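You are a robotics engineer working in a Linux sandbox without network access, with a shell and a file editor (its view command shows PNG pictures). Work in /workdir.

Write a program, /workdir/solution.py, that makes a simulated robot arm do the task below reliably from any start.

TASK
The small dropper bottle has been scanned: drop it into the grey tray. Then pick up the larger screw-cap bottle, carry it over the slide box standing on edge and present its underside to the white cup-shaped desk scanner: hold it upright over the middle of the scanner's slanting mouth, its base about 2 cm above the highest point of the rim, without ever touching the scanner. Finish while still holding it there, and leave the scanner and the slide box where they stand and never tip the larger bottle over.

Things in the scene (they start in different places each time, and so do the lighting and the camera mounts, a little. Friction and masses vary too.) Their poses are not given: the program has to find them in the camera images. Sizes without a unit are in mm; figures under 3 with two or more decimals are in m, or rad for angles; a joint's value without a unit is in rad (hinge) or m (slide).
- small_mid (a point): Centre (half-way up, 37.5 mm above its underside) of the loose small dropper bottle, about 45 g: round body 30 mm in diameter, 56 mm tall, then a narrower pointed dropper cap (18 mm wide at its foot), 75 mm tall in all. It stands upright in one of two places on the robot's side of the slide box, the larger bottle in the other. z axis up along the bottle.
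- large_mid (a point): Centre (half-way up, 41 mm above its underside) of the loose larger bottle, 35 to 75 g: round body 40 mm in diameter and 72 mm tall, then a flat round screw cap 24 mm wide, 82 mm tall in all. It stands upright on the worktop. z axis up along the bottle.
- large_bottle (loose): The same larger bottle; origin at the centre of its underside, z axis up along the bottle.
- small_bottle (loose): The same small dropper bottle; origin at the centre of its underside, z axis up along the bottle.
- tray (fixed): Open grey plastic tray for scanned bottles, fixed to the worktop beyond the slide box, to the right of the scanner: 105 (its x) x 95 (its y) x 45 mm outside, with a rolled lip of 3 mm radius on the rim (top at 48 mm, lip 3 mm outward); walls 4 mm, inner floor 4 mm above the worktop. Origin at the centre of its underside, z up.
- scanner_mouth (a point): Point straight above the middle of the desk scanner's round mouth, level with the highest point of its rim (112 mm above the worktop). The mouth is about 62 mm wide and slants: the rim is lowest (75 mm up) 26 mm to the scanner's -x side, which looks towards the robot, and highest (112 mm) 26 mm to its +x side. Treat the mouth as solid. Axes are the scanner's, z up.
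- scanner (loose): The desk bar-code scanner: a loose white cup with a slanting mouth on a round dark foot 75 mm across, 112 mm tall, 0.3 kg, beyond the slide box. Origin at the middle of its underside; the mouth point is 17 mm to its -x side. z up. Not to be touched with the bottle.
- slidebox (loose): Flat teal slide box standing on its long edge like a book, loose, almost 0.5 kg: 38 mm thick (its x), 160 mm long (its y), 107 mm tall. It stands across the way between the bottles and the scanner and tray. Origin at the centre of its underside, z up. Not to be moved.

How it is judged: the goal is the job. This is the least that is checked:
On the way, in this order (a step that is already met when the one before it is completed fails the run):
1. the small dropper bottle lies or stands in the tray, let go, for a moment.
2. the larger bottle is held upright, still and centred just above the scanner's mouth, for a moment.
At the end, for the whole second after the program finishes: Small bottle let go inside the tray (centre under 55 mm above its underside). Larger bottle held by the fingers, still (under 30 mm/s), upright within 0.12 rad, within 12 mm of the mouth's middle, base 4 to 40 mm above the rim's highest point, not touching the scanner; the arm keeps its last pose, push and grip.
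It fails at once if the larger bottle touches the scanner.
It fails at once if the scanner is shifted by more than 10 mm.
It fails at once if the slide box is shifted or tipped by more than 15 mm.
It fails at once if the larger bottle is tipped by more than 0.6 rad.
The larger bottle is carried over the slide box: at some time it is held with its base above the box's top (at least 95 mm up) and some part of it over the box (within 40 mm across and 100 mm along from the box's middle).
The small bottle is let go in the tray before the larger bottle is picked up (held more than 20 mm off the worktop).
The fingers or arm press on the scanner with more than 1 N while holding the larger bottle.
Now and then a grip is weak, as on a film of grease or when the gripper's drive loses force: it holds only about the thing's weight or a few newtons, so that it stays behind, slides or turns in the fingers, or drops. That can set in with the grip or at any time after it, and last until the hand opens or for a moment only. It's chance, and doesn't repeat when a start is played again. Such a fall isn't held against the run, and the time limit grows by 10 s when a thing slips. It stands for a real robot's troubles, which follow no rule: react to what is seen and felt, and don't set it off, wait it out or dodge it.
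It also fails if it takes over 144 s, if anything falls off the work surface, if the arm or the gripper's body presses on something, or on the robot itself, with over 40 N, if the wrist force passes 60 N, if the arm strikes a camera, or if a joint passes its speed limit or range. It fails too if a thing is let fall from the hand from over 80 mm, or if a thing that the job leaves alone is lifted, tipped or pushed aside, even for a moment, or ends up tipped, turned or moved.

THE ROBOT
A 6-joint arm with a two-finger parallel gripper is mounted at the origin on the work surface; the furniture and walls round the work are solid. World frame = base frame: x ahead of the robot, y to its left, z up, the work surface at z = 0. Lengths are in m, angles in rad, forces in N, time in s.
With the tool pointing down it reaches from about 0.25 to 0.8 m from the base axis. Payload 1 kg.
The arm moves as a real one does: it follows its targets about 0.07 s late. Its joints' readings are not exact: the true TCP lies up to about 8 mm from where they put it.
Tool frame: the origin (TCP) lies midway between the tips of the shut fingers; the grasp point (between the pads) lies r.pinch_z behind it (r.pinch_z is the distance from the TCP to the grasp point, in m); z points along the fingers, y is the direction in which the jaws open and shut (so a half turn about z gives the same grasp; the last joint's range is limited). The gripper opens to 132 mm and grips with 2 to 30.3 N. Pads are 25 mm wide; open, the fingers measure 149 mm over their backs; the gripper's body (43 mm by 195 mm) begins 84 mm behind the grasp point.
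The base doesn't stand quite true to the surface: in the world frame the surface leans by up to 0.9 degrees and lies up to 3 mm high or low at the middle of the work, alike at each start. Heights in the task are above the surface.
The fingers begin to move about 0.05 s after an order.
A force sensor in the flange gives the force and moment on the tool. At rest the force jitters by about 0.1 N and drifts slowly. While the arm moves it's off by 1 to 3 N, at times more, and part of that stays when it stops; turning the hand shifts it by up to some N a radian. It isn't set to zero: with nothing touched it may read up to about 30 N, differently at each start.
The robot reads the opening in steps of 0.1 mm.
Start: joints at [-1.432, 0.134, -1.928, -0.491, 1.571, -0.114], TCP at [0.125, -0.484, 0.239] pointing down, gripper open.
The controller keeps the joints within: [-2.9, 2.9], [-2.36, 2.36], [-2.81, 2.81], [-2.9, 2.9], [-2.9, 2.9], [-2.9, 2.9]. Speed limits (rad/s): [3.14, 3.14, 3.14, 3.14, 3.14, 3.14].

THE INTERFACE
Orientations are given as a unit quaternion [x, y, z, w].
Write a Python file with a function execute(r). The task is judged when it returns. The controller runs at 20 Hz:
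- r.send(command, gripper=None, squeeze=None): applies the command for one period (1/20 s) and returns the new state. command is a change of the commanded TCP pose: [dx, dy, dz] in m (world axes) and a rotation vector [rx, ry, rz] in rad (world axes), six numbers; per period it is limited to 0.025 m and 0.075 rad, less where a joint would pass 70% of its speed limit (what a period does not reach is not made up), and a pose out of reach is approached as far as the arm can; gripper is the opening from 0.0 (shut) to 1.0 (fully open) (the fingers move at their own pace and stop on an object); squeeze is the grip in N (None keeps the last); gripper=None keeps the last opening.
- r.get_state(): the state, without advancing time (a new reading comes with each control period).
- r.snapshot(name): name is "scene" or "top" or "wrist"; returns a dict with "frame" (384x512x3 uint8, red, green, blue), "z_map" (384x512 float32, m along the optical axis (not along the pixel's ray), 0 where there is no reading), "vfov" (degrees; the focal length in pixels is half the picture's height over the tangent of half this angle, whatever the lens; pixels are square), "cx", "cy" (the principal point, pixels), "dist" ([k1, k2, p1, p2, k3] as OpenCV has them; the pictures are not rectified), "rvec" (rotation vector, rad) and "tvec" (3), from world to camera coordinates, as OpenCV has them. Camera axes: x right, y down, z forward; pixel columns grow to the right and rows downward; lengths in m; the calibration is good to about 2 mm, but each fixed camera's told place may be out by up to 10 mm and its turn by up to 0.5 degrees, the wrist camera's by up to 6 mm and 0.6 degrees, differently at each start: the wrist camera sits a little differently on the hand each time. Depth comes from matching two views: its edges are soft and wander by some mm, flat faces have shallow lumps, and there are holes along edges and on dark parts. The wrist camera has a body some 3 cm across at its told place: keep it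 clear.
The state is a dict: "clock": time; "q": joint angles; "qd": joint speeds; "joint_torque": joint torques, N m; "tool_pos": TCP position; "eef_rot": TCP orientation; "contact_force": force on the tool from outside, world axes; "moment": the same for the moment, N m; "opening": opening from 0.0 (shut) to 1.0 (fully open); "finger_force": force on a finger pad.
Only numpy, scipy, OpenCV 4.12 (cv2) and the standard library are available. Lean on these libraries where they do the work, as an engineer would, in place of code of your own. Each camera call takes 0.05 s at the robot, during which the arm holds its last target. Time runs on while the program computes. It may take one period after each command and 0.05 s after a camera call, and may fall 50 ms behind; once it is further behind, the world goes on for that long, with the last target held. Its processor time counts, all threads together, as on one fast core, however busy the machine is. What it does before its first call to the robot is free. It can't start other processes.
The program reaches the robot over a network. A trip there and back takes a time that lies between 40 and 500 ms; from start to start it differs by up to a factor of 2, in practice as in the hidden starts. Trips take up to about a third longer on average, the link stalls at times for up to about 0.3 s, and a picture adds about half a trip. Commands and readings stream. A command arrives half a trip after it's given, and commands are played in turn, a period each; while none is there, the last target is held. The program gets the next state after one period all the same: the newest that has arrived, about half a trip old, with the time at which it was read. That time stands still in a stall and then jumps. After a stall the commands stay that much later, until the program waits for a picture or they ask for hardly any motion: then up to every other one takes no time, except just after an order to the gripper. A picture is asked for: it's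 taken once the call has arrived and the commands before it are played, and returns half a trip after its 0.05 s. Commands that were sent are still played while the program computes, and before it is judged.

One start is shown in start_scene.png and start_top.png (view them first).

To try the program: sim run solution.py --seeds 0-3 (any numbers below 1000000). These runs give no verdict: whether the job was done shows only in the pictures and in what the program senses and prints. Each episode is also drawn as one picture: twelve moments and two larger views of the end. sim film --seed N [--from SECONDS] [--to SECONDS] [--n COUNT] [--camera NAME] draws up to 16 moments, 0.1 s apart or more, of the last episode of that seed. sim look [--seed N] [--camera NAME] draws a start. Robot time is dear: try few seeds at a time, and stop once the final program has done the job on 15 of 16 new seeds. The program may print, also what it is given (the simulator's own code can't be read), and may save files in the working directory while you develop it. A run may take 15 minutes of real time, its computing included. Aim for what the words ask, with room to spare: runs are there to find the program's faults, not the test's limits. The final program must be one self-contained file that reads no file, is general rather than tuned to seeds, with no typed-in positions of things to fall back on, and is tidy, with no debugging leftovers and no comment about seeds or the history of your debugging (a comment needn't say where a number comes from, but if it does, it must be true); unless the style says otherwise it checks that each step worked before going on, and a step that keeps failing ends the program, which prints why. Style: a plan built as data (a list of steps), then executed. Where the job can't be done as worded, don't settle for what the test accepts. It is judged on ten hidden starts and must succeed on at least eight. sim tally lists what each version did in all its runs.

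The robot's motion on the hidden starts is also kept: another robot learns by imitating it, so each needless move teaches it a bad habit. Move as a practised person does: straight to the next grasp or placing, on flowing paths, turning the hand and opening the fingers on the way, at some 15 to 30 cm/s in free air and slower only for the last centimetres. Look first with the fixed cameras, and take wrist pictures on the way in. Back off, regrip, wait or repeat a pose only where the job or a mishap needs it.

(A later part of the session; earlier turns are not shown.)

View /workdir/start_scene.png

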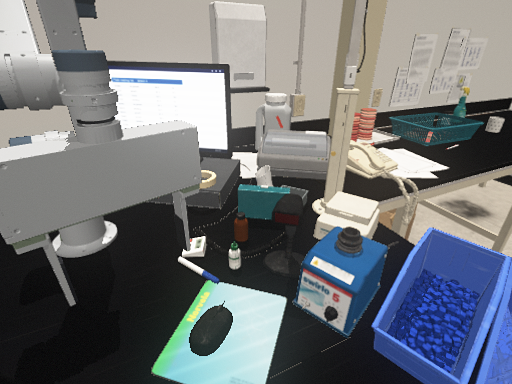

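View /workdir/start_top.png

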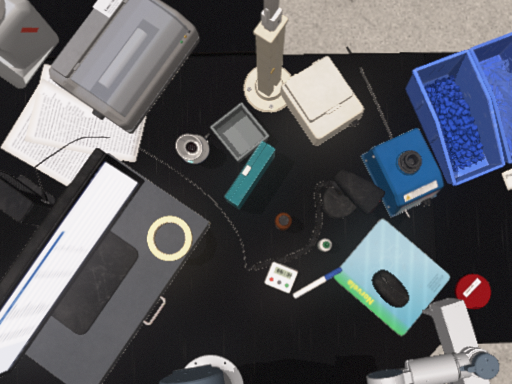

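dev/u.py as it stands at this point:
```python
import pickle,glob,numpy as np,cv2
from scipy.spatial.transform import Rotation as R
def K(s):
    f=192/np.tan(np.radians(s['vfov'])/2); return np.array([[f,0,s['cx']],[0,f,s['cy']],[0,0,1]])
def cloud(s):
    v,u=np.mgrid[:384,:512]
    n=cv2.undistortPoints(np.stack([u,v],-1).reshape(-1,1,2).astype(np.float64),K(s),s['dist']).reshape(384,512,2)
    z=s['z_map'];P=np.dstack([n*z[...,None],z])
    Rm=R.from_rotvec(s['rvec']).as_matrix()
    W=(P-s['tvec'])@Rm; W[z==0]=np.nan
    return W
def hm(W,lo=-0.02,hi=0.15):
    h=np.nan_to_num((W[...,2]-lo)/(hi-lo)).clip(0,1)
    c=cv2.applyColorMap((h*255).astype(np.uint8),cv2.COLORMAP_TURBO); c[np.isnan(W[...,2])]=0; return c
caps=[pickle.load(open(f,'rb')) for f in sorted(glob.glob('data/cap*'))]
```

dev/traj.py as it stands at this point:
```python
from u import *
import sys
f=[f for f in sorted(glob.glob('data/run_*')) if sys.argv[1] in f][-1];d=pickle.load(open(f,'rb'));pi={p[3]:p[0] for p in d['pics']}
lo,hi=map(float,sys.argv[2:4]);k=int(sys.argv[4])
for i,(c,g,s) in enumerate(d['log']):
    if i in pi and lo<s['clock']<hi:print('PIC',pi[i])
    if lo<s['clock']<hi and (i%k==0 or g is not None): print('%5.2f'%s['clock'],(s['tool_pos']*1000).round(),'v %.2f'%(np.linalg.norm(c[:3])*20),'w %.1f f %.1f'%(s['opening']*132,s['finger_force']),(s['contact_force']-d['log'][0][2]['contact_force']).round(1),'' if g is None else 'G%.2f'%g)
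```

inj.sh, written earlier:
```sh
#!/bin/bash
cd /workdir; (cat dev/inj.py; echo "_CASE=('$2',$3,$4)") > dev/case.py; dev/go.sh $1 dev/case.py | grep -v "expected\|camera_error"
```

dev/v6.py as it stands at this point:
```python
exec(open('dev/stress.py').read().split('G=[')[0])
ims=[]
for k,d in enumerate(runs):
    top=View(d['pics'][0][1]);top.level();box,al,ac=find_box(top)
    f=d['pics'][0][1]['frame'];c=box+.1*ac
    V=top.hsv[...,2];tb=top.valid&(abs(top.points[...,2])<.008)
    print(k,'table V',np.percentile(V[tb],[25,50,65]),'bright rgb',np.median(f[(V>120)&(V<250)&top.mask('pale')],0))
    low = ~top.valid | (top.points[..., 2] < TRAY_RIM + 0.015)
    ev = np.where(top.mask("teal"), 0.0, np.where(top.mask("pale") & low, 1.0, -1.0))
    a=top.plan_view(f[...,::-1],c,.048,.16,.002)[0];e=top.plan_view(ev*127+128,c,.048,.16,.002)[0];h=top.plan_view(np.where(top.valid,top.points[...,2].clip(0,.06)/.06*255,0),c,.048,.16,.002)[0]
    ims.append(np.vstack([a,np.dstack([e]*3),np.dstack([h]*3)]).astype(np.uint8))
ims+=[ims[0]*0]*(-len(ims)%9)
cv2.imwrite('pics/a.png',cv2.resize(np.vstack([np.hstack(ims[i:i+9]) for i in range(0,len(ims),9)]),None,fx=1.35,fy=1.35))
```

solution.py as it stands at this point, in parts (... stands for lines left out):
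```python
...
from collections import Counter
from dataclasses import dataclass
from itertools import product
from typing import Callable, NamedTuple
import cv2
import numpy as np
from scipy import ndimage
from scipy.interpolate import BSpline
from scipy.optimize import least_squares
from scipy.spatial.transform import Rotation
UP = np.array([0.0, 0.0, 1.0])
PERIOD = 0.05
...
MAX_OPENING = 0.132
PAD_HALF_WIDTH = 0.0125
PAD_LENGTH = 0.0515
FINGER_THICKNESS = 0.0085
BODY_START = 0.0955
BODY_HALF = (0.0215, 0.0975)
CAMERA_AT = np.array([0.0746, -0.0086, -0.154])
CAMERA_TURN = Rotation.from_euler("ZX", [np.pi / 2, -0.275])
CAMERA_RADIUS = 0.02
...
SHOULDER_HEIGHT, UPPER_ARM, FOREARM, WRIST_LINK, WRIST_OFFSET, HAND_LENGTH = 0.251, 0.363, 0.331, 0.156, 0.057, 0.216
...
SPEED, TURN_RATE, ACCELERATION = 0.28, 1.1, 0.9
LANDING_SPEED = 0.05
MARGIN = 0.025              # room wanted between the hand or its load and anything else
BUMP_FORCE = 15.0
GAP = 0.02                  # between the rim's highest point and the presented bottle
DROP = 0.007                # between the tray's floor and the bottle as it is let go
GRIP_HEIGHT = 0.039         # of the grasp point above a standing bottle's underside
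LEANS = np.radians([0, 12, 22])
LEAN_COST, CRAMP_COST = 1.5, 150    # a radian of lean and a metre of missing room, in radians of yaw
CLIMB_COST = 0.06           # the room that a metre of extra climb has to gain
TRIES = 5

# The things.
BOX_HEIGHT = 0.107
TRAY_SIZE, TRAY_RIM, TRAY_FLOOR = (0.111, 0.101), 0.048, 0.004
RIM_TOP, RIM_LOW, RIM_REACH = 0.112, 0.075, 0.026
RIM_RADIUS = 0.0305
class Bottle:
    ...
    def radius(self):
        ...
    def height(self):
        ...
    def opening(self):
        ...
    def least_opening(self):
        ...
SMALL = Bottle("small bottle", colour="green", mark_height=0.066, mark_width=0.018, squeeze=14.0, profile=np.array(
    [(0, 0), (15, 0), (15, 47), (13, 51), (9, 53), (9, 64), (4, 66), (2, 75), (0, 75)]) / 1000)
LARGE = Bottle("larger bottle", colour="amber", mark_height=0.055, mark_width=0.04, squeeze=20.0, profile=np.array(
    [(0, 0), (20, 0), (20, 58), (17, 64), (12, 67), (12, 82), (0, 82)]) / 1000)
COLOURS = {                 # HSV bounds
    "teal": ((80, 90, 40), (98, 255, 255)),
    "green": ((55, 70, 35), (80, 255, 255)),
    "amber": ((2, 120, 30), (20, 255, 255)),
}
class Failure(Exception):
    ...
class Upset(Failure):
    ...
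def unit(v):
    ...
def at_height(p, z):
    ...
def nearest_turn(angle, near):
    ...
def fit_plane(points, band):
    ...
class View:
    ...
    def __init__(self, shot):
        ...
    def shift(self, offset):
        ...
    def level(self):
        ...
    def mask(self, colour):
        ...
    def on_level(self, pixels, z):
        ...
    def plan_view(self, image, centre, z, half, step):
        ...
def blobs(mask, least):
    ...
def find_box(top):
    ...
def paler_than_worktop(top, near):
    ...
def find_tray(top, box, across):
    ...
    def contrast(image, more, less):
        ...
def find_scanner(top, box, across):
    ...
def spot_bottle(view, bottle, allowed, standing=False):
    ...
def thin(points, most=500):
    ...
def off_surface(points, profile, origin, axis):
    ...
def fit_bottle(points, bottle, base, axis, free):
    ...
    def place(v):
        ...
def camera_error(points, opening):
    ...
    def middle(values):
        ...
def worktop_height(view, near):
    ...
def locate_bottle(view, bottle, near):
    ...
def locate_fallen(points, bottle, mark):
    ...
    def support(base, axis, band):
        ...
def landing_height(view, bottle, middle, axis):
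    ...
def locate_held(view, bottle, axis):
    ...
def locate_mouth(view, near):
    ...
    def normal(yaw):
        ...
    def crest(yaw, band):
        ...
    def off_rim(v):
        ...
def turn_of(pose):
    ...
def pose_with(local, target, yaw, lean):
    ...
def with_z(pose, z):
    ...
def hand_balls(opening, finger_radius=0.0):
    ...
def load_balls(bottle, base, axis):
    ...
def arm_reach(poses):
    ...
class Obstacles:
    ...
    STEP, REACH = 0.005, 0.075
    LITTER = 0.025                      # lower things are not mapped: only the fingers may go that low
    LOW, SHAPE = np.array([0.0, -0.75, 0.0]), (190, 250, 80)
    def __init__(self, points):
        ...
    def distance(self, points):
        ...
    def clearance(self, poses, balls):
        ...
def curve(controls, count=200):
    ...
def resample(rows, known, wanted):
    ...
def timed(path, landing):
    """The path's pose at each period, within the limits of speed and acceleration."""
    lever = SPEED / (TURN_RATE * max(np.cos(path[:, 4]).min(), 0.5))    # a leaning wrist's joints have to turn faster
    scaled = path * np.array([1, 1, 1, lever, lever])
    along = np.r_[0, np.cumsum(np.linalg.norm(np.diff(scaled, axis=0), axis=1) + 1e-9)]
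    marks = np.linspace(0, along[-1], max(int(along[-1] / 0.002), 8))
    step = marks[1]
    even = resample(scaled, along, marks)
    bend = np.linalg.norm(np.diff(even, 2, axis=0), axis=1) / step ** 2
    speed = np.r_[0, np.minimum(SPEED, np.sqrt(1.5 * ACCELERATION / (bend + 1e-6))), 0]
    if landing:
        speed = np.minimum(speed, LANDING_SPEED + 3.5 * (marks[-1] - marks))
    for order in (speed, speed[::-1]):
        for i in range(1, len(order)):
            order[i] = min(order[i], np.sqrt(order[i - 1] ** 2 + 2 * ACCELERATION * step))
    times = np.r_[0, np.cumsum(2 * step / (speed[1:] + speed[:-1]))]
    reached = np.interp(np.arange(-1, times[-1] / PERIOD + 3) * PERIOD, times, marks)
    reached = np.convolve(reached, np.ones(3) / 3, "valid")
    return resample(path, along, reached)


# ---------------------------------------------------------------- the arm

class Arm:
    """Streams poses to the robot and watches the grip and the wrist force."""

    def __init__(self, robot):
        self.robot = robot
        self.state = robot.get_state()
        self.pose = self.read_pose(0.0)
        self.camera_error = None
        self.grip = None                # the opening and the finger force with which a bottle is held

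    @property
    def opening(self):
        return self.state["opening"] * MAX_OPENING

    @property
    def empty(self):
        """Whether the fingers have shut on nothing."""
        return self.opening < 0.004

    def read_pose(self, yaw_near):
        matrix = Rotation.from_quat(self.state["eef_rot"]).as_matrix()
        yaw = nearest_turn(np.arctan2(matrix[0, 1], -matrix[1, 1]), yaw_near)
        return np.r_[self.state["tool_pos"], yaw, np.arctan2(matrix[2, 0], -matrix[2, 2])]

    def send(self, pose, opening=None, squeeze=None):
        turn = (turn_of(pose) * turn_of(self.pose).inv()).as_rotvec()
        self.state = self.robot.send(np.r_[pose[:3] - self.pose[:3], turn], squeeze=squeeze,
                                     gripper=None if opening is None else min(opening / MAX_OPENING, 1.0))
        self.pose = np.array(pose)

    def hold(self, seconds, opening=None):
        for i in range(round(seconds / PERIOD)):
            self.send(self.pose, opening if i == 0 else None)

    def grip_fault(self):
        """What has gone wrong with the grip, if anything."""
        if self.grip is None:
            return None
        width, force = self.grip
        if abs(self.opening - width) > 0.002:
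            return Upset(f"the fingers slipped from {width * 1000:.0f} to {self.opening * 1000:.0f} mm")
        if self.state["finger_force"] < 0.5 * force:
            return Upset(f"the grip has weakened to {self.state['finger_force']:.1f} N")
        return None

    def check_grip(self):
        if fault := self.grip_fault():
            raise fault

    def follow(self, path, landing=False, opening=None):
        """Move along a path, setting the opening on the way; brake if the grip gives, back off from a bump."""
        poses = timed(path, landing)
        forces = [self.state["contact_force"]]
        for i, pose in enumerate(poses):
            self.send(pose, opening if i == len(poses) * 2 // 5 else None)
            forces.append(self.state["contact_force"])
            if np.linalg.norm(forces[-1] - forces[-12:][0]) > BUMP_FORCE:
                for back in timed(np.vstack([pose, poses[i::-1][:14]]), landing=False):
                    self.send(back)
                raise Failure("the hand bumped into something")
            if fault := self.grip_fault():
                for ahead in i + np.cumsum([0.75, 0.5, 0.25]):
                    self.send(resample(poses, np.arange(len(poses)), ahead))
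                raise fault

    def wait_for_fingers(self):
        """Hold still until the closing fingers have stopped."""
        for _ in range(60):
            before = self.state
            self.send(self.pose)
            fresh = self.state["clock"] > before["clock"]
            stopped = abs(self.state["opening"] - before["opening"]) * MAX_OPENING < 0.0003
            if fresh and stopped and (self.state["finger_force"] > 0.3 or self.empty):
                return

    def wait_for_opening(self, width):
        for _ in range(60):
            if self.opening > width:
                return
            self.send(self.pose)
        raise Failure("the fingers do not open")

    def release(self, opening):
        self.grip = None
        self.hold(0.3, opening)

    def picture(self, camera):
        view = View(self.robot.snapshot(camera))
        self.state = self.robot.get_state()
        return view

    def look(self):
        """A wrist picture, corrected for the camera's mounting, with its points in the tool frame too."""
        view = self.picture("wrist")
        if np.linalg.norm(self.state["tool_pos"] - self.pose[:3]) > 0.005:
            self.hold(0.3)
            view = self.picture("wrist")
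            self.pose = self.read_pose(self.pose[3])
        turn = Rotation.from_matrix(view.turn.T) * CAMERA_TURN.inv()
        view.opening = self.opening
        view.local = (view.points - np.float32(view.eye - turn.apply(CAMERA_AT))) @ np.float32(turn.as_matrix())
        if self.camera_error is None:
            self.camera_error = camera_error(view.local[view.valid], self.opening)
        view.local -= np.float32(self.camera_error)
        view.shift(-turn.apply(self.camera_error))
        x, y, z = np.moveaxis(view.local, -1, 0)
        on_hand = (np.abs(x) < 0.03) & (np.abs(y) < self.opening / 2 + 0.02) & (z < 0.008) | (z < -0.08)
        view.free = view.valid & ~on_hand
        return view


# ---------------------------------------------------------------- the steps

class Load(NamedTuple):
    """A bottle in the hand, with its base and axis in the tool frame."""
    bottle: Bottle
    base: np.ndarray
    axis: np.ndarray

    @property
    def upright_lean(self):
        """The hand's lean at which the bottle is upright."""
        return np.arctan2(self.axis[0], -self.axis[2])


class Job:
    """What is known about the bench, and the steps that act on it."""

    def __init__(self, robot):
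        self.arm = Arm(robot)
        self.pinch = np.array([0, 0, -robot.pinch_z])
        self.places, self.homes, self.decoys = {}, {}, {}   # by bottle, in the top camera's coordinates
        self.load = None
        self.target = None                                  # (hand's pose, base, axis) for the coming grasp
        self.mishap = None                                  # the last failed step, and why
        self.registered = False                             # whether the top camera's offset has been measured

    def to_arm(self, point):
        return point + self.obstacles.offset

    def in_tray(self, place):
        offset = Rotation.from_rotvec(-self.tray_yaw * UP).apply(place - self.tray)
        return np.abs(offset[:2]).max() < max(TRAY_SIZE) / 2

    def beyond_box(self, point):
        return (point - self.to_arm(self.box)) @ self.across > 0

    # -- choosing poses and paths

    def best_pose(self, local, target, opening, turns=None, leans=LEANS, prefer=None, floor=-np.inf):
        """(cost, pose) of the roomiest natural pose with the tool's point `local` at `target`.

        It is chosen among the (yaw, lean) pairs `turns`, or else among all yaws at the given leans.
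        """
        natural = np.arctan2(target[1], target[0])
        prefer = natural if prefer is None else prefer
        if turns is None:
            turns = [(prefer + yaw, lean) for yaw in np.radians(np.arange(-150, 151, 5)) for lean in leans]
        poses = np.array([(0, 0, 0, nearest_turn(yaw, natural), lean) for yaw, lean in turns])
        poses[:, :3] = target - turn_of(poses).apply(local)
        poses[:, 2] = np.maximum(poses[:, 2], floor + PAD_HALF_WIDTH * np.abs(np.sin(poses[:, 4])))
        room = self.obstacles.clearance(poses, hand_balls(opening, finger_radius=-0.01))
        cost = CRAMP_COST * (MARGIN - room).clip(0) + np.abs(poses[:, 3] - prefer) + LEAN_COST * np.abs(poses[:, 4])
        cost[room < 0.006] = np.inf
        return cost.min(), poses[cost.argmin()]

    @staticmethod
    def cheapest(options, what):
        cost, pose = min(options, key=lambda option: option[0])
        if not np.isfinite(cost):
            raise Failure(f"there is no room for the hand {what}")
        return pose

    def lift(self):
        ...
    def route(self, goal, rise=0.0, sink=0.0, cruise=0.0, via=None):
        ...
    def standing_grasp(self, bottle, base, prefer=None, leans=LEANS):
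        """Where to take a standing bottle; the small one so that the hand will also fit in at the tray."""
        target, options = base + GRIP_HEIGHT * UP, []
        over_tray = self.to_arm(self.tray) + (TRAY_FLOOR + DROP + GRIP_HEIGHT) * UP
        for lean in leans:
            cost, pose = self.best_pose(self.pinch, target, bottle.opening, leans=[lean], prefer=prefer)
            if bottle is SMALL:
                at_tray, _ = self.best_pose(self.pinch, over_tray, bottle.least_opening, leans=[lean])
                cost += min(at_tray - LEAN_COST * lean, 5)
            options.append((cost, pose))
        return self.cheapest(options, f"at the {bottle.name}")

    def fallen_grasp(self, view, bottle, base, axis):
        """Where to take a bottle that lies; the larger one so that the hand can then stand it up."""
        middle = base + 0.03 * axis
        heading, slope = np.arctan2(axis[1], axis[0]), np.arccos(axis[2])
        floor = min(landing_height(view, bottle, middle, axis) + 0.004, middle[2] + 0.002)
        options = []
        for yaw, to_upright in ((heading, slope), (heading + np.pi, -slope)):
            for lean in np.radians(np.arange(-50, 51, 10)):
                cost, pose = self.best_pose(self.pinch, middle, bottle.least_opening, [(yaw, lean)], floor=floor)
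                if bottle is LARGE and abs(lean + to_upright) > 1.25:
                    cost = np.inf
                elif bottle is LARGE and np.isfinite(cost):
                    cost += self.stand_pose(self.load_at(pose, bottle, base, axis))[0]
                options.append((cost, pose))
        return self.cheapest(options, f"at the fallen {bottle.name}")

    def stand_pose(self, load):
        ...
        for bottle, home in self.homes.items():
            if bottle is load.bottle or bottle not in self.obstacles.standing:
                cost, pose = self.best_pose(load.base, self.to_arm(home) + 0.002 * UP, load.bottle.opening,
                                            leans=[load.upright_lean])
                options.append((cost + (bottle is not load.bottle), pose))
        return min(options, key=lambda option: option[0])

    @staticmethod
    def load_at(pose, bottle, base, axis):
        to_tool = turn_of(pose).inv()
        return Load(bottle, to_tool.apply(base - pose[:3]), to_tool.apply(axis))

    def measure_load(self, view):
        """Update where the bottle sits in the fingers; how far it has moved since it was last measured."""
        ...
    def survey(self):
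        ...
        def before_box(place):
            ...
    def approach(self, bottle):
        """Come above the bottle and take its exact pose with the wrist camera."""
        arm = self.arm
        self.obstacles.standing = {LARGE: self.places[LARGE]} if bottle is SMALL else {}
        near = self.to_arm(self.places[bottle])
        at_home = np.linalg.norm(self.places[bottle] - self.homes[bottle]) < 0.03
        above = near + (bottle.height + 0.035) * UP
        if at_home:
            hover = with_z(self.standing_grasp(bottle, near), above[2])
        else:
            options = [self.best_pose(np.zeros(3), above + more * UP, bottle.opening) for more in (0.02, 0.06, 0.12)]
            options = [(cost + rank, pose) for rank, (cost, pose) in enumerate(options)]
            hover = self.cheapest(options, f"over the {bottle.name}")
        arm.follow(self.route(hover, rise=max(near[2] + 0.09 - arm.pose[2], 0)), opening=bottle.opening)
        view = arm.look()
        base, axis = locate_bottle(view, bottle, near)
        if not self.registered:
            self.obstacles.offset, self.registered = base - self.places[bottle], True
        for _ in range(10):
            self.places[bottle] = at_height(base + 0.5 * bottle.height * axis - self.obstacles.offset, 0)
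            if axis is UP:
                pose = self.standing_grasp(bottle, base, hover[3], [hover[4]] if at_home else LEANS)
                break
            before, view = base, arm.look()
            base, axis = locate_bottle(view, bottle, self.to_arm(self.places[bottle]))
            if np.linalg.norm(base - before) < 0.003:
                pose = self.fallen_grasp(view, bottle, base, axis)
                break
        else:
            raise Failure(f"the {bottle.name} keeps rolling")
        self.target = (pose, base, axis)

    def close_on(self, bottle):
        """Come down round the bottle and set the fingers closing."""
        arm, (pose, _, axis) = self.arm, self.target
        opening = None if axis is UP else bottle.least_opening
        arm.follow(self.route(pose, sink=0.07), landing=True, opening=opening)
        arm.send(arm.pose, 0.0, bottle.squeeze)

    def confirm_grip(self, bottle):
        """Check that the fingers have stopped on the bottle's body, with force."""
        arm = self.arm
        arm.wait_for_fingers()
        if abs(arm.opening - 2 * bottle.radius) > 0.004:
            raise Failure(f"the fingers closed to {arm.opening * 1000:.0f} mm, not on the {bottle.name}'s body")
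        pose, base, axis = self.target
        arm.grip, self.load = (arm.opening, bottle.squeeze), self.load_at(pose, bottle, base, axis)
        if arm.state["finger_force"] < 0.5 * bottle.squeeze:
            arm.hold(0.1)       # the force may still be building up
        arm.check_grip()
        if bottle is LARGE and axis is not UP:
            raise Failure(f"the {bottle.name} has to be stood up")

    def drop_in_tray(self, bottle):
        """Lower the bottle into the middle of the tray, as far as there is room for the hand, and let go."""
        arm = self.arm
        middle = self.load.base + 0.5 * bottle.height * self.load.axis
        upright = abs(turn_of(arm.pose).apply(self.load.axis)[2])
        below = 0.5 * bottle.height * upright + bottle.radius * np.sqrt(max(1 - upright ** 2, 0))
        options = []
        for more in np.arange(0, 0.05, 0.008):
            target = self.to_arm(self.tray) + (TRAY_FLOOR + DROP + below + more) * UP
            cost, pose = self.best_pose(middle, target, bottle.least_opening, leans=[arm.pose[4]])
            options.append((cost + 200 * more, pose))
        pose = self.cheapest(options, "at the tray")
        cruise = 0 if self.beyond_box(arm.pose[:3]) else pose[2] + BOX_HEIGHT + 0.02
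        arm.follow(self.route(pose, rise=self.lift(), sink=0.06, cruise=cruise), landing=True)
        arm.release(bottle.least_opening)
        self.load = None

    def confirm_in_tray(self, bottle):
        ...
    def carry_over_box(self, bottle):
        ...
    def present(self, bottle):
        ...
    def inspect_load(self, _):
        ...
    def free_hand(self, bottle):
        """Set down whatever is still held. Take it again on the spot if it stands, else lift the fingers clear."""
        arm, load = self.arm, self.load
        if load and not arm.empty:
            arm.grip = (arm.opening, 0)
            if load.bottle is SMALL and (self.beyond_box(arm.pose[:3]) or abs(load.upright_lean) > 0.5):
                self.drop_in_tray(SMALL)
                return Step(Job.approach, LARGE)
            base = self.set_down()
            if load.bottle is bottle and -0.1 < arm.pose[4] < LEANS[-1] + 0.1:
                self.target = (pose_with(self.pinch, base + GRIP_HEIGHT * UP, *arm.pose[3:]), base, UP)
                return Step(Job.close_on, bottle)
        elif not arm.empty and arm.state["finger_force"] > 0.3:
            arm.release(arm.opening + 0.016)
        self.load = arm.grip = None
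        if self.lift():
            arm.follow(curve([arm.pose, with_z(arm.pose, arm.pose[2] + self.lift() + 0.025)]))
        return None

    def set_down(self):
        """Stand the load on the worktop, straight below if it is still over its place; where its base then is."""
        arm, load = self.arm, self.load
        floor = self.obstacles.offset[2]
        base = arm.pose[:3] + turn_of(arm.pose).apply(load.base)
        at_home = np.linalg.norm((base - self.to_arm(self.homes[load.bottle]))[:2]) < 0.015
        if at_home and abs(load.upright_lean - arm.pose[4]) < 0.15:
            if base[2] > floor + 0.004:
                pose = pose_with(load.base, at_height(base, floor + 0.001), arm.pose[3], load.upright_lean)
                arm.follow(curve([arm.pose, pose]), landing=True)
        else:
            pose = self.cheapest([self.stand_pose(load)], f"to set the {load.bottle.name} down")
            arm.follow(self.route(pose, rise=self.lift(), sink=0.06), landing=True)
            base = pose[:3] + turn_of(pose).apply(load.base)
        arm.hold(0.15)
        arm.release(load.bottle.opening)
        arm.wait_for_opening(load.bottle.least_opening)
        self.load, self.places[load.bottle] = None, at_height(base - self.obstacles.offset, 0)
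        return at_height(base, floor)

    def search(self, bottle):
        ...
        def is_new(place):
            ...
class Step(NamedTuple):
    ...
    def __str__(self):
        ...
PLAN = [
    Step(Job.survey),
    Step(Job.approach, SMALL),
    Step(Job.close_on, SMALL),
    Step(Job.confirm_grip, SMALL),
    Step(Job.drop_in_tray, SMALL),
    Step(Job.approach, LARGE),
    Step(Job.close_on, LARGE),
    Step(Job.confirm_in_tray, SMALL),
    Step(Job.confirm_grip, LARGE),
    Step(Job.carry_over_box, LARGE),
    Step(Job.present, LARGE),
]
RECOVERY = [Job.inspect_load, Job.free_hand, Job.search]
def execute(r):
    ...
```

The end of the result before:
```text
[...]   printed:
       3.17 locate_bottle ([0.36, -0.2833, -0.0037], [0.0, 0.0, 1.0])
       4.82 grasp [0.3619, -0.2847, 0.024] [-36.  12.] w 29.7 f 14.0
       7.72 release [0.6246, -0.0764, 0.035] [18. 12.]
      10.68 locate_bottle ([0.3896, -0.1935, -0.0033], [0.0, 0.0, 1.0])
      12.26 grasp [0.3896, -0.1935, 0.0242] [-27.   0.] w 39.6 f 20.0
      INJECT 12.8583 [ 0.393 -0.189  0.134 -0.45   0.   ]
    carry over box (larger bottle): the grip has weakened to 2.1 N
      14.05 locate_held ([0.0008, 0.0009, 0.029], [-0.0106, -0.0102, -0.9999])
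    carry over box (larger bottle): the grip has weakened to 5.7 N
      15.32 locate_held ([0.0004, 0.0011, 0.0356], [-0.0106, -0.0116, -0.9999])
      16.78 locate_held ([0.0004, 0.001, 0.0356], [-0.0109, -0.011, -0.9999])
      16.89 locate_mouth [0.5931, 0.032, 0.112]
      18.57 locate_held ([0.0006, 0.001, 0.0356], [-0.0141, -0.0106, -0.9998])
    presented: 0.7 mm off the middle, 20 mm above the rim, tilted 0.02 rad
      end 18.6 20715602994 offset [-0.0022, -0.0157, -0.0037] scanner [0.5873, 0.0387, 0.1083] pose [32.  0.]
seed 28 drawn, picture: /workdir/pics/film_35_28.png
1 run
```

```bash
cd /workdir; python3 - <<'E'
import sys;sys.path.insert(0,'dev')
from u import *
rows=[]
for t in('20653776278','20689986390'):
    d=pickle.load(open('data/run_%s.pkl'%t,'rb'));P=d['pics'];print([(p[0],p[2]['tool_pos'].round(2).tolist()) for p in P[:10]])
    k=(4,5,6,-1) if t[3]=='5' else (2,3,4,5)
    rows.append(np.hstack([P[i][1]['frame'][...,::-1] for i in k]))
rows.append(np.hstack([P[i][1]['frame'][...,::-1] for i in (6,7,-2,-1)]))
cv2.imwrite('pics/a.png',np.vstack(rows))
E
```

View /workdir/pics/a.png

```text
[('top', [0.13, -0.48, 0.24]), ('wrist', [0.32, -0.29, 0.11]), ('wrist', [0.39, -0.19, 0.11]), ('top', [0.39, -0.19, 0.02]), ('wrist', [0.51, -0.07, 0.18]), ('wrist', [0.51, -0.06, 0.18]), ('wrist', [0.45, -0.22, 0.13]), ('wrist', [0.45, -0.22, 0.13]), ('wrist', [0.45, -0.22, 0.13]), ('wrist', [0.45, -0.23, 0.13])]
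[('top', [0.13, -0.48, 0.24]), ('wrist', [0.37, -0.3, 0.11]), ('wrist', [0.51, -0.18, 0.16]), ('wrist', [0.51, -0.18, 0.16]), ('wrist', [0.38, -0.34, 0.13]), ('wrist', [0.38, -0.35, 0.13]), ('top', [0.38, -0.35, 0.13]), ('top', [0.12, -0.48, 0.24]), ('wrist', [0.37, -0.35, 0.13]), ('wrist', [0.37, -0.35, 0.13])]
```

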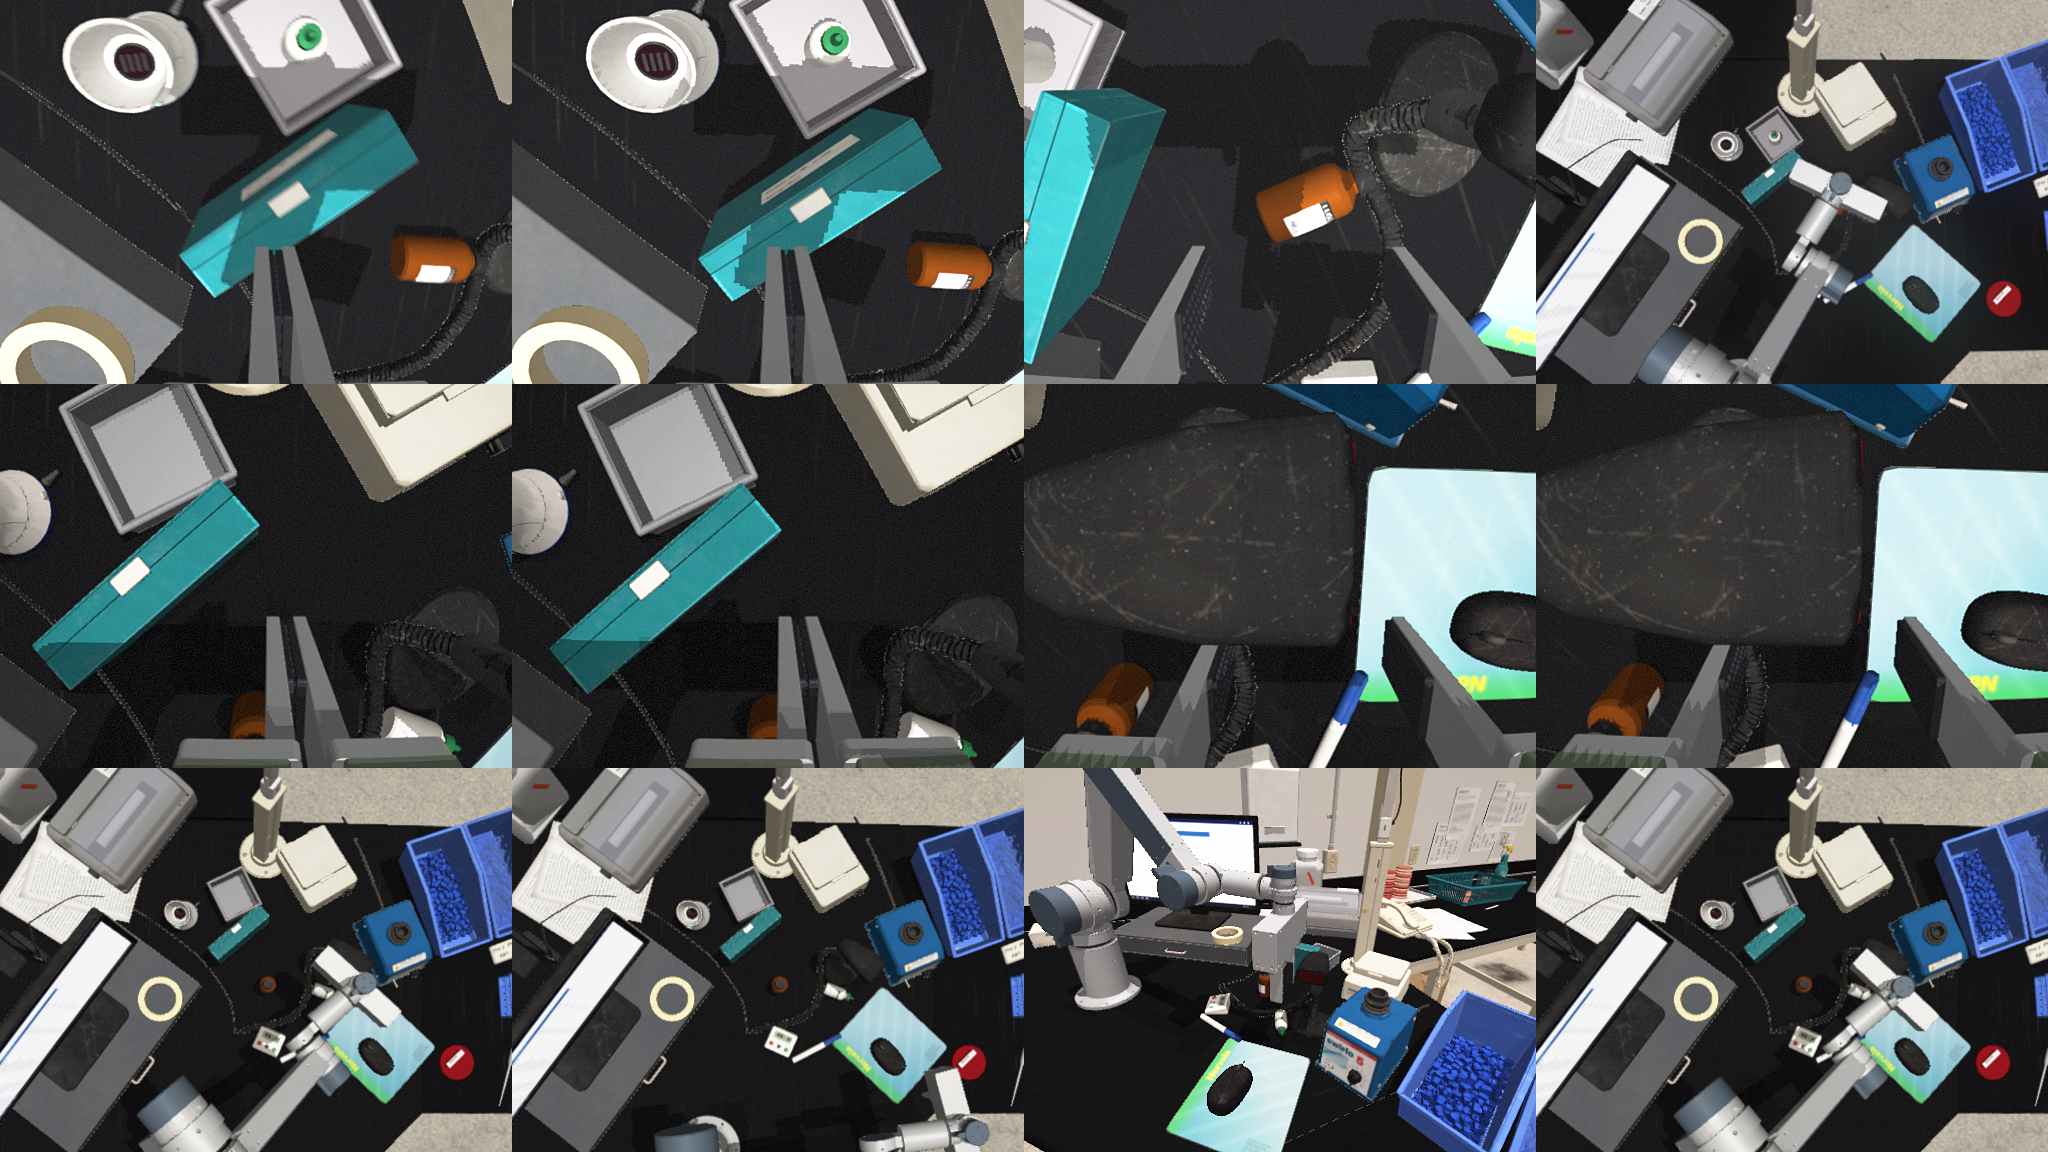

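```bash
cd /workdir; python3 - <<'E'
exec(open('dev/ed.py').read())
rep("prefer=None, floor=-np.inf):","prefer=None, floor=-np.inf, sight=None):")
rep('''among all yaws at the given leans.
''','''among all yaws at the given leans.
        The fingertips stay above `floor`, and the wrist camera gets a clear line to the point `sight`.
''')
rep('''        cost[room < 0.006] = np.inf
''','''        if sight is not None:
            eyes = poses[:, :3] + turn_of(poses).apply(CAMERA_AT)
            lines = eyes[:, None] + (sight - eyes)[:, None] * np.linspace(0, 0.7, 10)[:, None]
            cost += CRAMP_COST * (MARGIN - self.obstacles.distance(lines).min(1)).clip(0)
        cost[room < 0.006] = np.inf
''')
rep('''            options = [self.best_pose(np.zeros(3), above + more * UP, bottle.opening) for more in (0.02, 0.06, 0.12)]
''','''            options = [self.best_pose(np.zeros(3), above + more * UP, bottle.opening, sight=near,
                                      leans=np.radians([0, 15, 30])) for more in (0.02, 0.06, 0.12)]
''')
a=s.index("    def fallen_grasp");b=s.index("    @staticmethod\n    def load_at")
s=s[:a]+'''    def fallen_grasp(self, bottle, middle, axis, floor, standing_cost):
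        """(cost, pose) for taking a lying bottle. `standing_cost` rates the lean that would then make it upright."""
        heading, slope = np.arctan2(axis[1], axis[0]), np.arccos(axis[2])
        options = []
        for yaw, to_upright in ((heading, slope), (heading + np.pi, -slope)):
            for lean in np.radians(np.arange(-50, 51, 10)):
                cost, pose = self.best_pose(self.pinch, middle, bottle.least_opening, [(yaw, lean)], floor=floor)
                options.append((cost + standing_cost(lean + to_upright), pose))
        return min(options, key=lambda option: option[0])

    def standing_cost(self, bottle):
        """A rating of the leans at which a bottle might be stood up; only the larger one needs to be."""
        if bottle is SMALL:
            return lambda lean: 0
        leans, costs = np.radians(np.arange(-80, 81, 10)), []
        for lean in leans:
            axis = np.array([np.sin(lean), 0, -np.cos(lean)])
            costs.append(min(self.stand_pose(Load(bottle, self.pinch - LYING_GRIP * axis, axis))[0], 20))
        return lambda lean: np.interp(lean, leans, costs, left=20, right=20)

    def free_places(self, bottle):
        """The places where the bottles began that are free for this one, its own first."""
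        others = [other for other in self.homes if other is not bottle and other not in self.obstacles.standing]
        return [self.to_arm(self.homes[owner]) + 0.002 * UP for owner in (bottle, *others)]

    def stand_pose(self, load):
        """(cost, pose) for standing the load on a free place."""
        options = [self.best_pose(load.base, place, load.bottle.opening, leans=[load.upright_lean])
                   for place in self.free_places(load.bottle)]
        return min(((cost + rank, pose) for rank, (cost, pose) in enumerate(options)), key=lambda option: option[0])

    def lay_pose(self, load):
        """(cost, pose) for laying the load on a free place, turned so that it can be stood up from there."""
        bottle, lean, rating = load.bottle, self.arm.pose[4], self.standing_cost(load.bottle)
        options = []
        for place, yaw in product(self.free_places(bottle), np.radians(np.arange(0, 360, 30))):
            middle = place + bottle.radius * UP
            cost, pose = self.best_pose(load.base + LYING_GRIP * load.axis, middle, bottle.least_opening, [(yaw, lean)])
            if np.isfinite(cost):
                cost += self.fallen_grasp(bottle, middle, turn_of(pose).apply(load.axis), place[2], rating)[0]
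            options.append((cost, pose))
        return min(options, key=lambda option: option[0])

'''+s[b:]
rep('''                pose = self.fallen_grasp(view, bottle, base, axis)
''','''                middle = base + LYING_GRIP * axis
                floor = min(landing_height(view, bottle, middle, axis) + 0.004, middle[2] + 0.002)
                option = self.fallen_grasp(bottle, middle, axis, floor, self.standing_cost(bottle))
                pose = self.cheapest([option], f"at the fallen {bottle.name}")
''')
rep("LEANS = np","LYING_GRIP = 0.03           # the same along a lying bottle\nLEANS = np")
rep('''            pose = self.cheapest([self.stand_pose(load)], f"to set the {load.bottle.name} down")
''','''            option = self.stand_pose(load)
            if not np.isfinite(option[0]) and abs(turn_of(arm.pose).apply(load.axis)[2]) < 0.3:
                option = self.lay_pose(load)
            pose = self.cheapest([option], f"to set the {load.bottle.name} down")
''')
rep('''            if load.bottle is bottle and -0.1 < arm.pose[4] < LEANS[-1] + 0.1:''','''            if load.bottle is bottle and -0.1 < load.upright_lean < LEANS[-1] + 0.1:''')
rep('"""Stand the load on the worktop, straight','"""Put the load on the worktop, straight')
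save()
E
awk 'length>120{print FNR": "$0}' solution.py; dev/inj.sh 26 larger 17 4; dev/inj.sh 27 small 15 4
```

```text
seed 26: ran (57.88 s, 0.88 s of it while the program computed)
  peaks (forces smoothed over 0.04 s; joint_speed as a share of its limit): {'wrist_N': 1.87, 'joint_speed': 0.38}
  printed:
       3.05 locate_bottle ([0.3253, -0.3022, -0.0048], [0.0, 0.0, 1.0])
       4.76 grasp [0.3253, -0.3022, 0.0227] [-73.   0.] w 29.7 f 14.0
       7.81 release [0.6196, -0.0894, 0.0337] [-8.  0.]
      10.69 locate_bottle ([0.3908, -0.1947, -0.0042], [0.0, 0.0, 1.0])
      12.44 grasp [0.3908, -0.1947, 0.0233] [-26.   0.] w 39.6 f 20.0
      INJECT 13.2417 [ 0.417 -0.165  0.168 -0.36   0.   ]
    carry over box (larger bottle): the grip has weakened to 9.2 N
      17.56 locate_bottle ([0.4581, -0.1849, 0.0169], [0.1751, -0.9844, -0.0178])
      18.35 locate_bottle ([0.4584, -0.1856, 0.0169], [0.1611, -0.9868, -0.0164])
      22.23 grasp [0.4633, -0.2152, 0.0049] [99.  0.] w 39.8 f 15.4
    confirm grip (larger bottle): the larger bottle has to be stood up
      23.04 locate_held ([0.0408, 0.0001, -0.0106], [-0.9996, -0.0055, -0.0262])
      25.82 release [0.3814, -0.1995, 0.0059] [30.  0.]
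      30.43 locate_bottle ([0.4056, -0.1848, 0.0165], [-0.8703, -0.4921, -0.0218])
      31.26 locate_bottle ([0.405, -0.1856, 0.0162], [-0.877, -0.4803, -0.0163])
      35.03 grasp [0.3865, -0.1958, 0.0101] [29. 50.] w 39.8 f 20.0
    confirm grip (larger bottle): the larger bottle has to be stood up
      35.76 locate_held ([0.0211, -0.0004, 0.0148], [-0.6428, 0.0083, -0.766])
      42.03 release [0.3952, -0.1891, 0.0222] [-136.  -40.]
      48.21 locate_bottle ([0.39, -0.1954, -0.0044], [0.0, 0.0, 1.0])
      50.10 grasp [0.39, -0.1954, 0.0231] [-30.   0.] w 39.6 f 20.0
      52.92 locate_held ([0.0013, -0.0004, 0.0271], [-0.0072, 0.0138, -0.9999])
      52.92 locate_mouth [0.5879, 0.0251, 0.1101]
      54.87 locate_held ([0.0012, -0.0007, 0.027], [-0.0023, 0.0176, -0.9998])
    presented: 0.4 mm off the middle, 21 mm above the rim, tilted 0.02 rad
      end 54.9 20805236765 offset [0.0074, -0.0093, -0.0048] scanner [0.5867, 0.0272, 0.1072] pose [20.  0.]
seed 26 drawn, picture: /workdir/pics/film_36_26.png
1 run
seed 27: ran (27.83 s, 1.38 s of it while the program computed)
  peaks (forces smoothed over 0.04 s; joint_speed as a share of its limit): {'wrist_N': 1.41, 'joint_speed': 0.47}
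  printed:
       3.72 locate_bottle ([0.3518, -0.3013, -0.0038], [0.0, 0.0, 1.0])
       5.56 grasp [0.3541, -0.3021, 0.024] [-20.  12.] w 29.7 f 14.0
      INJECT 6.2667 [ 0.368 -0.29   0.151 -0.308  0.209]
    drop in tray (small bottle): the grip has weakened to 0.0 N
      11.62 locate_bottle ([0.3971, -0.2869, 0.0112], [-0.3665, -0.9304, -0.0054])
      12.46 locate_bottle ([0.3971, -0.2873, 0.0115], [-0.3661, -0.9305, -0.0132])
    approach (small bottle): there is no room for the hand at the fallen small bottle
      14.95 locate_bottle ([0.3962, -0.2848, 0.011], [-0.3496, -0.9369, -0.0042])
      15.82 locate_bottle ([0.3956, -0.2853, 0.0108], [-0.3332, -0.9428, -0.0042])
    approach (small bottle): there is no room for the hand at the fallen small bottle
      17.73 locate_bottle ([0.3968, -0.2845, 0.0108], [-0.3519, -0.936, -0.001])
      18.62 locate_bottle ([0.3959, -0.2849, 0.0111], [-0.3391, -0.9407, -0.0103])
    approach (small bottle): there is no room for the hand at the fallen small bottle
      20.46 locate_bottle ([0.3965, -0.285, 0.0112], [-0.3477, -0.9375, -0.0131])
      21.35 locate_bottle ([0.3956, -0.2852, 0.0106], [-0.337, -0.9415, 0.0011])
    approach (small bottle): there is no room for the hand at the fallen small bottle
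      23.79 locate_bottle ([0.397, -0.2868, 0.0121], [-0.3641, -0.9309, -0.0304])
      24.72 locate_bottle ([0.3969, -0.2865, 0.012], [-0.3604, -0.9325, -0.0242])
    approach (small bottle): there is no room for the hand at the fallen small bottle
    giving up: approach (small bottle) failed 5 times
      end 24.7 20829011597 offset [-0.011, -0.0011, -0.0038] scanner [0.5595, 0.0429, 0.1082] pose [-43.  30.]
seed 27 drawn, picture: /workdir/pics/film_37_27.png
1 run
```

```bash
cd /workdir; python3 - <<'E'
import sys;sys.path.insert(0,'dev')
exec(open('dev/stress.py').read().split('G=[')[0])
d=pickle.load(open('data/run_20829011597.pkl','rb'));j=Job(Fake(d['pics'][0][1],caps[0]['state']));j.survey();j.obstacles.offset=d['offset'];j.obstacles.standing={LARGE:j.places[LARGE]}
b=np.array([0.3971, -0.2869, 0.0112]);ax=np.array([-0.3665, -0.9304, 0]);h=np.arctan2(ax[1],ax[0])
for along in(.03,.018):
  for yaw in(h,h+np.pi):
    for sk in(-30,-15,0,15,30):
        P=np.array([pose_with(j.pinch,b+along*ax,nearest_turn(yaw+np.radians(sk),-.7),np.radians(l)) for l in range(-50,51,10)])
        print(along,round(np.degrees(P[0,3])),(j.obstacles.clearance(P,hand_balls(.046,-.01))*1e3).round().astype(int))
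E
```

```text
0.03 -142 [ 0 17  4  0  0  0  0  0  0  0  0]
0.03 -127 [4 2 0 0 0 0 0 0 0 0 0]
0.03 -112 [ 0  0  0 -1 -5  0  0  0  0  0  3]
0.03 -97 [  0   0   0 -14 -13   0  -6   0   0  12   8]
0.03 -82 [ -20  -18  -15  -29  -20   -6  -18    0   23   25 -100]
0.03 38 [ 0  0  0  0  0  0  0  0  4 17 21]
0.03 53 [0 0 0 0 0 0 0 0 0 2 8]
0.03 68 [ 0 -4  0  0  0  0 -5 -1  0  0  0]
0.03 83 [-20 -20  -1   0   0   0 -13 -14   0   0   0]
0.03 98 [-100    1    7    9    0    0  -20  -29  -11    0  -18]
0.018 -142 [3 7 0 0 0 0 0 0 0 0 0]
0.018 -127 [1 0 0 0 0 0 0 0 0 0 0]
0.018 -112 [ 0  0  0 -6 -2  0  0  0  0  4  3]
0.018 -97 [  0   0  -8 -20 -10  -4  -7   2   9  22   8]
0.018 -82 [ -20  -20  -21  -35  -16  -16  -14    6   30   20 -100]
0.018 38 [ 0  0  0  0  0  0  0  0  0  7 20]
0.018 53 [0 0 0 0 0 0 0 0 0 0 1]
0.018 68 [ 3  2  0  0  0  0 -2 -6  0  0  0]
0.018 83 [-13 -20  -1   2   0   0 -10 -20  -8   0   0]
0.018 98 [-100    0    4   19    6    0  -16  -35  -21   -8  -18]
```

```bash
cd /workdir; python3 - <<'E'
exec(open('dev/ed.py').read())
rep('''                middle = base + LYING_GRIP * axis
                floor = min(landing_height(view, bottle, middle, axis) + 0.004, middle[2] + 0.002)
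                option = self.fallen_grasp(bottle, middle, axis, floor, self.standing_cost(bottle))
                pose = self.cheapest([option], f"at the fallen {bottle.name}")
                break
''','''                self.target = self.fallen_target(view, bottle, base, axis)
                return
''')
rep('''                pose = self.standing_grasp(bottle, base, hover[3], [hover[4]] if at_home else LEANS)
                break
''','''                pose = self.standing_grasp(bottle, base, hover[3], [hover[4]] if at_home else LEANS)
                self.target = Target(pose, base, UP, bottle.opening)
                return
''')
rep('''        else:
            raise Failure(f"the {bottle.name} keeps rolling")
        self.target = (pose, base, axis)
''','''        raise Failure(f"the {bottle.name} keeps rolling")
''')
rep('''    def standing_cost(self''','''    def fallen_target(self, view, bottle, base, axis):
        """How to take a lying bottle: square on if there is room, else askew, so that the closing fingers turn it."""
        middle, rating = base + LYING_GRIP * axis, self.standing_cost(bottle)
        floor = min(landing_height(view, bottle, middle, axis) + 0.004, middle[2] + 0.002)
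        options = []
        for skew in np.radians([0, -15, 15, -30, 30]):
            turned = Rotation.from_rotvec(skew * UP).apply(axis)
            cost, pose = self.fallen_grasp(bottle, middle, turned, floor, rating)
            opening = bottle.opening if skew else bottle.least_opening
            options.append((cost + 4 * abs(skew), Target(pose, middle - LYING_GRIP * turned, turned, opening)))
        return self.cheapest(options, f"at the fallen {bottle.name}")

    def standing_cost(self''')
rep('''        arm, (pose, _, axis) = self.arm, self.target
        opening = None if axis is UP else bottle.least_opening
        arm.follow(self.route(pose, sink=0.07), landing=True, opening=opening)
''','''        arm, target = self.arm, self.target
        opening = target.opening if abs(target.opening - arm.opening) > 0.005 else None
        arm.follow(self.route(target.pose, sink=0.07), landing=True, opening=opening)
''')
rep("        pose, base, axis = self.target\n","        pose, base, axis, _ = self.target\n")
rep('''                self.target = (pose_with(self.pinch, base + GRIP_HEIGHT * UP, *arm.pose[3:]), base, UP)
''','''                pose = pose_with(self.pinch, base + GRIP_HEIGHT * UP, *arm.pose[3:])
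                self.target = Target(pose, base, UP, bottle.opening)
''')
rep("        self.target = None                                  # (hand's pose, base, axis) for the coming grasp\n","        self.target = None\n")
rep("class Job:",'''class Target(NamedTuple):
    """The coming grasp: the hand's pose, the bottle's base and axis, and the opening to come down with."""
    pose: np.ndarray
    base: np.ndarray
    axis: np.ndarray
    opening: float


class Job:''')
rep('''        cost, pose = min(options, key=lambda option: option[0])
        if not np.isfinite(cost):
            raise Failure(f"there is no room for the hand {what}")
        return pose
''','''        cost, choice = min(options, key=lambda option: option[0])
        if not np.isfinite(cost):
            raise Failure(f"there is no room for the hand {what}")
        return choice
''')
rep('''        upright = abs(turn_of(arm.pose).apply(self.load.axis)[2])
        below = 0.5 * bottle.height * upright + bottle.radius * np.sqrt(max(1 - upright ** 2, 0))
''','''        lean = np.clip(arm.pose[4], 0, LEANS[-1])
        tilt = self.load.upright_lean - lean
        below = 0.5 * bottle.height * abs(np.cos(tilt)) + bottle.radius * abs(np.sin(tilt))
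''')
rep("bottle.least_opening, leans=[arm.pose[4]])","bottle.least_opening, leans=[lean])")
save()
E
awk 'length>120{print FNR": "$0}' solution.py; dev/inj.sh 27 small 15 4
```

```text
seed 27: ran (43.0 s, 0.89 s of it while the program computed)
  peaks (forces smoothed over 0.04 s; joint_speed as a share of its limit): {'wrist_N': 25.4, 'joint_speed': 0.35}
  printed:
       3.63 locate_bottle ([0.3516, -0.3012, -0.0036], [0.0, 0.0, 1.0])
       5.44 grasp [0.3539, -0.302, 0.0242] [-20.  12.] w 29.7 f 14.0
      INJECT 6.1333 [ 0.368 -0.29   0.151 -0.308  0.209]
    drop in tray (small bottle): the grip has weakened to 5.5 N
      10.90 locate_bottle ([0.4001, -0.2883, 0.0113], [-0.2605, -0.9654, -0.0106])
      11.78 locate_bottle ([0.3999, -0.2887, 0.0114], [-0.259, -0.9658, -0.0117])
      15.08 grasp [0.3936, -0.3232, 0.0193] [-75.  30.] w 25.7 f 12.1
    confirm grip (small bottle): the fingers closed to 26 mm, not on the small bottle's body
      15.08 release [0.3936, -0.3232, 0.0193] [-75.  30.]
    free hand (small bottle): the hand bumped into something
      20.40 locate_bottle ([0.3854, -0.2909, 0.0111], [0.1181, -0.9929, -0.0109])
      21.31 locate_bottle ([0.3863, -0.2914, 0.0113], [0.0878, -0.996, -0.0167])
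      23.77 grasp [0.3909, -0.3267, 0.0191] [-70.  30.] w 27.6 f 12.4
      27.19 release [0.6206, -0.0836, 0.0366] [-83.  22.]
    approach (larger bottle): the hand bumped into something
      27.79 release [0.6206, -0.0836, 0.0371] [-83.  22.]
      33.37 locate_bottle ([0.3984, -0.1731, -0.0029], [0.0, 0.0, 1.0])
      35.28 grasp [0.3984, -0.1731, 0.0246] [-14.   0.] w 39.6 f 20.0
      37.89 locate_held ([0.0014, 0.001, 0.0281], [-0.0082, -0.0092, -0.9999])
      37.94 locate_mouth [0.5637, 0.0461, 0.1116]
      39.92 locate_held ([0.0017, 0.0003, 0.0283], [-0.0145, -0.0002, -0.9999])
    presented: 1.0 mm off the middle, 20 mm above the rim, tilted 0.01 rad
      end 39.9 20897380613 offset [-0.0112, -0.001, -0.0036] scanner [0.5593, 0.0429, 0.1084] pose [15.  0.]
seed 27 drawn, picture: /workdir/pics/film_38_27.png
1 run
```

```bash
cd /workdir; python3 dev/traj.py 20897380613 14.3 17 2; echo; python3 dev/traj.py 20897380613 26.6 29.5 2; sim film --seed 27 --from 14.5 --to 29.5 --n 16 --camera wrist
```

```text
14.32 [ 391. -324.   54.] v 0.00 w 65.9 f 0.0 [0.9 0.1 1.4] 
14.45 [ 391. -325.   37.] v 0.00 w 65.9 f 0.0 [-0.1 -0.4  2.2] 
14.51 [ 391. -325.   32.] v 0.00 w 65.9 f 0.0 [-0.2 -0.3  1.5] 
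14.63 [ 392. -325.   23.] v 0.00 w 65.9 f 0.0 [ 0.1 -0.5  1.4] 
14.75 [ 392. -325.   20.] v 0.00 w 65.9 f 0.0 [-0.  -0.1  2.2] 
14.84 [ 393. -324.   21.] v 0.00 w 59.4 f 0.0 [-0.2 -0.2  1.6] 
14.93 [ 393. -324.   21.] v 0.00 w 39.8 f 0.0 [-0.2 -0.4  1.3] 
15.05 [ 394. -324.   22.] v 0.00 w 26.0 f 12.0 [-0.5 -0.9  6. ] 
15.13 [ 394. -324.   22.] v 0.00 w 25.6 f 12.5 [-0.7 -0.6  6.8] G0.32
15.22 [ 393. -327.   24.] v 0.00 w 18.9 f 18.6 [-11.6   0.5  23.6] 
15.34 [ 393. -327.   24.] v 0.00 w 17.3 f 18.8 [-10.2  -0.5  24.1] 
15.45 [ 394. -327.   24.] v 0.01 w 16.7 f 16.7 [-7.7 -0.7 20.3] 
15.53 [ 394. -327.   25.] v 0.07 w 16.4 f 16.4 [-7.  -1.3 19.3] 
15.65 [ 394. -327.   24.] v 0.16 w 17.3 f 8.8 [-5.2 -2.  14.3] 
15.73 [ 394. -325.   22.] v 0.01 w 31.3 f 0.0 [ 0.4 -0.7  1.5] 
15.81 [ 394. -325.   21.] v 0.07 w 39.6 f 0.0 [-0.2 -0.5  1.5] 
15.94 [ 394. -324.   21.] v 0.13 w 41.7 f 0.0 [ 0.1 -0.1  1.7] 
16.04 [ 394. -324.   20.] v 0.07 w 41.7 f 0.0 [ 0.2 -0.3  0.8] 
16.14 [ 394. -324.   26.] v 0.01 w 41.7 f 0.0 [-0.4 -1.1 -0.3] 
16.23 [ 393. -324.   38.] v 0.01 w 41.7 f 0.0 [-1.2 -0.2  0.4] 
16.34 [ 395. -325.   51.] v 0.07 w 41.7 f 0.0 [ 0.2 -0.3  2.5] 
16.43 [ 394. -323.   45.] v 0.16 w 41.7 f 0.0 [0.1 0.2 2.6] 
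16.55 [ 393. -322.   30.] v 0.24 w 41.7 f 0.0 [ 0.3 -0.8  1.3] 
16.64 [ 392. -322.   20.] v 0.25 w 41.7 f 0.0 [ 0.3 -0.7  1.7] 
16.73 [ 392. -322.   18.] v 0.16 w 41.7 f 0.0 [-0.1  0.4  1.8] 
16.84 [ 393. -323.   20.] v 0.07 w 41.7 f 0.0 [ 0.  -0.5  0.8] 
16.94 [ 394. -324.   28.] v 0.01 w 41.7 f 0.0 [-0.2  0.1  0.3] 

26.68 [619. -86. 234.] v 0.22 w 26.0 f 12.8 [-0.1 -0.1  2.8] 
26.76 [623. -83. 221.] v 0.15 w 26.0 f 12.8 [0.1 0.2 2.3] 
26.83 [623. -83. 205.] v 0.11 w 26.0 f 12.8 [-1.  -1.5  1.4] 
26.97 [622. -83. 167.] v 0.08 w 26.0 f 12.8 [-0.9 -1.1  0.8] 
27.05 [622. -83. 143.] v 0.04 w 26.0 f 12.8 [-0.2 -1.   1.7] 
27.19 [623. -83. 104.] v 0.00 w 26.0 f 12.7 [-0.8 -1.6  1. ] 
27.22 [623. -83.  98.] v 0.00 w 26.0 f 12.7 [-0.7 -0.8 -0.1] G0.35
27.26 [622. -83.  88.] v 0.00 w 26.0 f 12.7 [ 0.1 -2.   0.3] 
27.38 [622. -83.  65.] v 0.00 w 26.0 f 12.7 [-0.1 -0.3  0.2] 
27.49 [623. -83.  53.] v 0.00 w 26.0 f 14.0 [ 3.  -6.3  3.6] 
27.58 [623. -84.  48.] v 0.03 w 21.5 f 16.9 [-0.2 -5.9 21.3] 
27.67 [625. -85.  47.] v 0.01 w 20.0 f 17.1 [ 0.2 -6.9 21.1] 
27.79 [626. -85.  46.] v 0.00 w 21.5 f 5.6 [ 2.6 -5.6 10.5] 
27.82 [625. -83.  45.] v 0.00 w 26.5 f 0.1 [0.8 0.5 1.4] G0.28
27.88 [624. -83.  42.] v 0.00 w 36.6 f 0.1 [ 1.1 -0.6  1.7] 
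27.98 [622. -83.  39.] v 0.00 w 45.0 f 0.0 [-0.2 -0.3  1.3] 
28.08 [621. -83.  38.] v 0.00 w 45.9 f 0.0 [-0.2 -0.6  1.2] 
28.19 [621. -83.  37.] v 0.03 w 46.1 f 0.0 [ 0.1 -0.8  1.2] 
28.28 [620. -83.  37.] v 0.11 w 46.1 f 0.0 [-0.1 -0.8  1.3] 
28.38 [620. -83.  37.] v 0.20 w 45.6 f 0.0 [ 0.1 -0.5  1.6] 
28.48 [620. -83.  37.] v 0.23 w 38.7 f 0.1 [ 0.1 -0.8  1.5] 
28.59 [620. -84.  37.] v 0.15 w 37.6 f 0.0 [-0.1 -0.5  1.5] 
28.68 [620. -84.  37.] v 0.06 w 37.6 f 0.0 [-0.1 -0.6  1.4] 
28.77 [620. -84.  38.] v 0.01 w 37.4 f 0.0 [ 0.1 -0.7  0.7] 
picture: /workdir/pics/part_2_27.png
```

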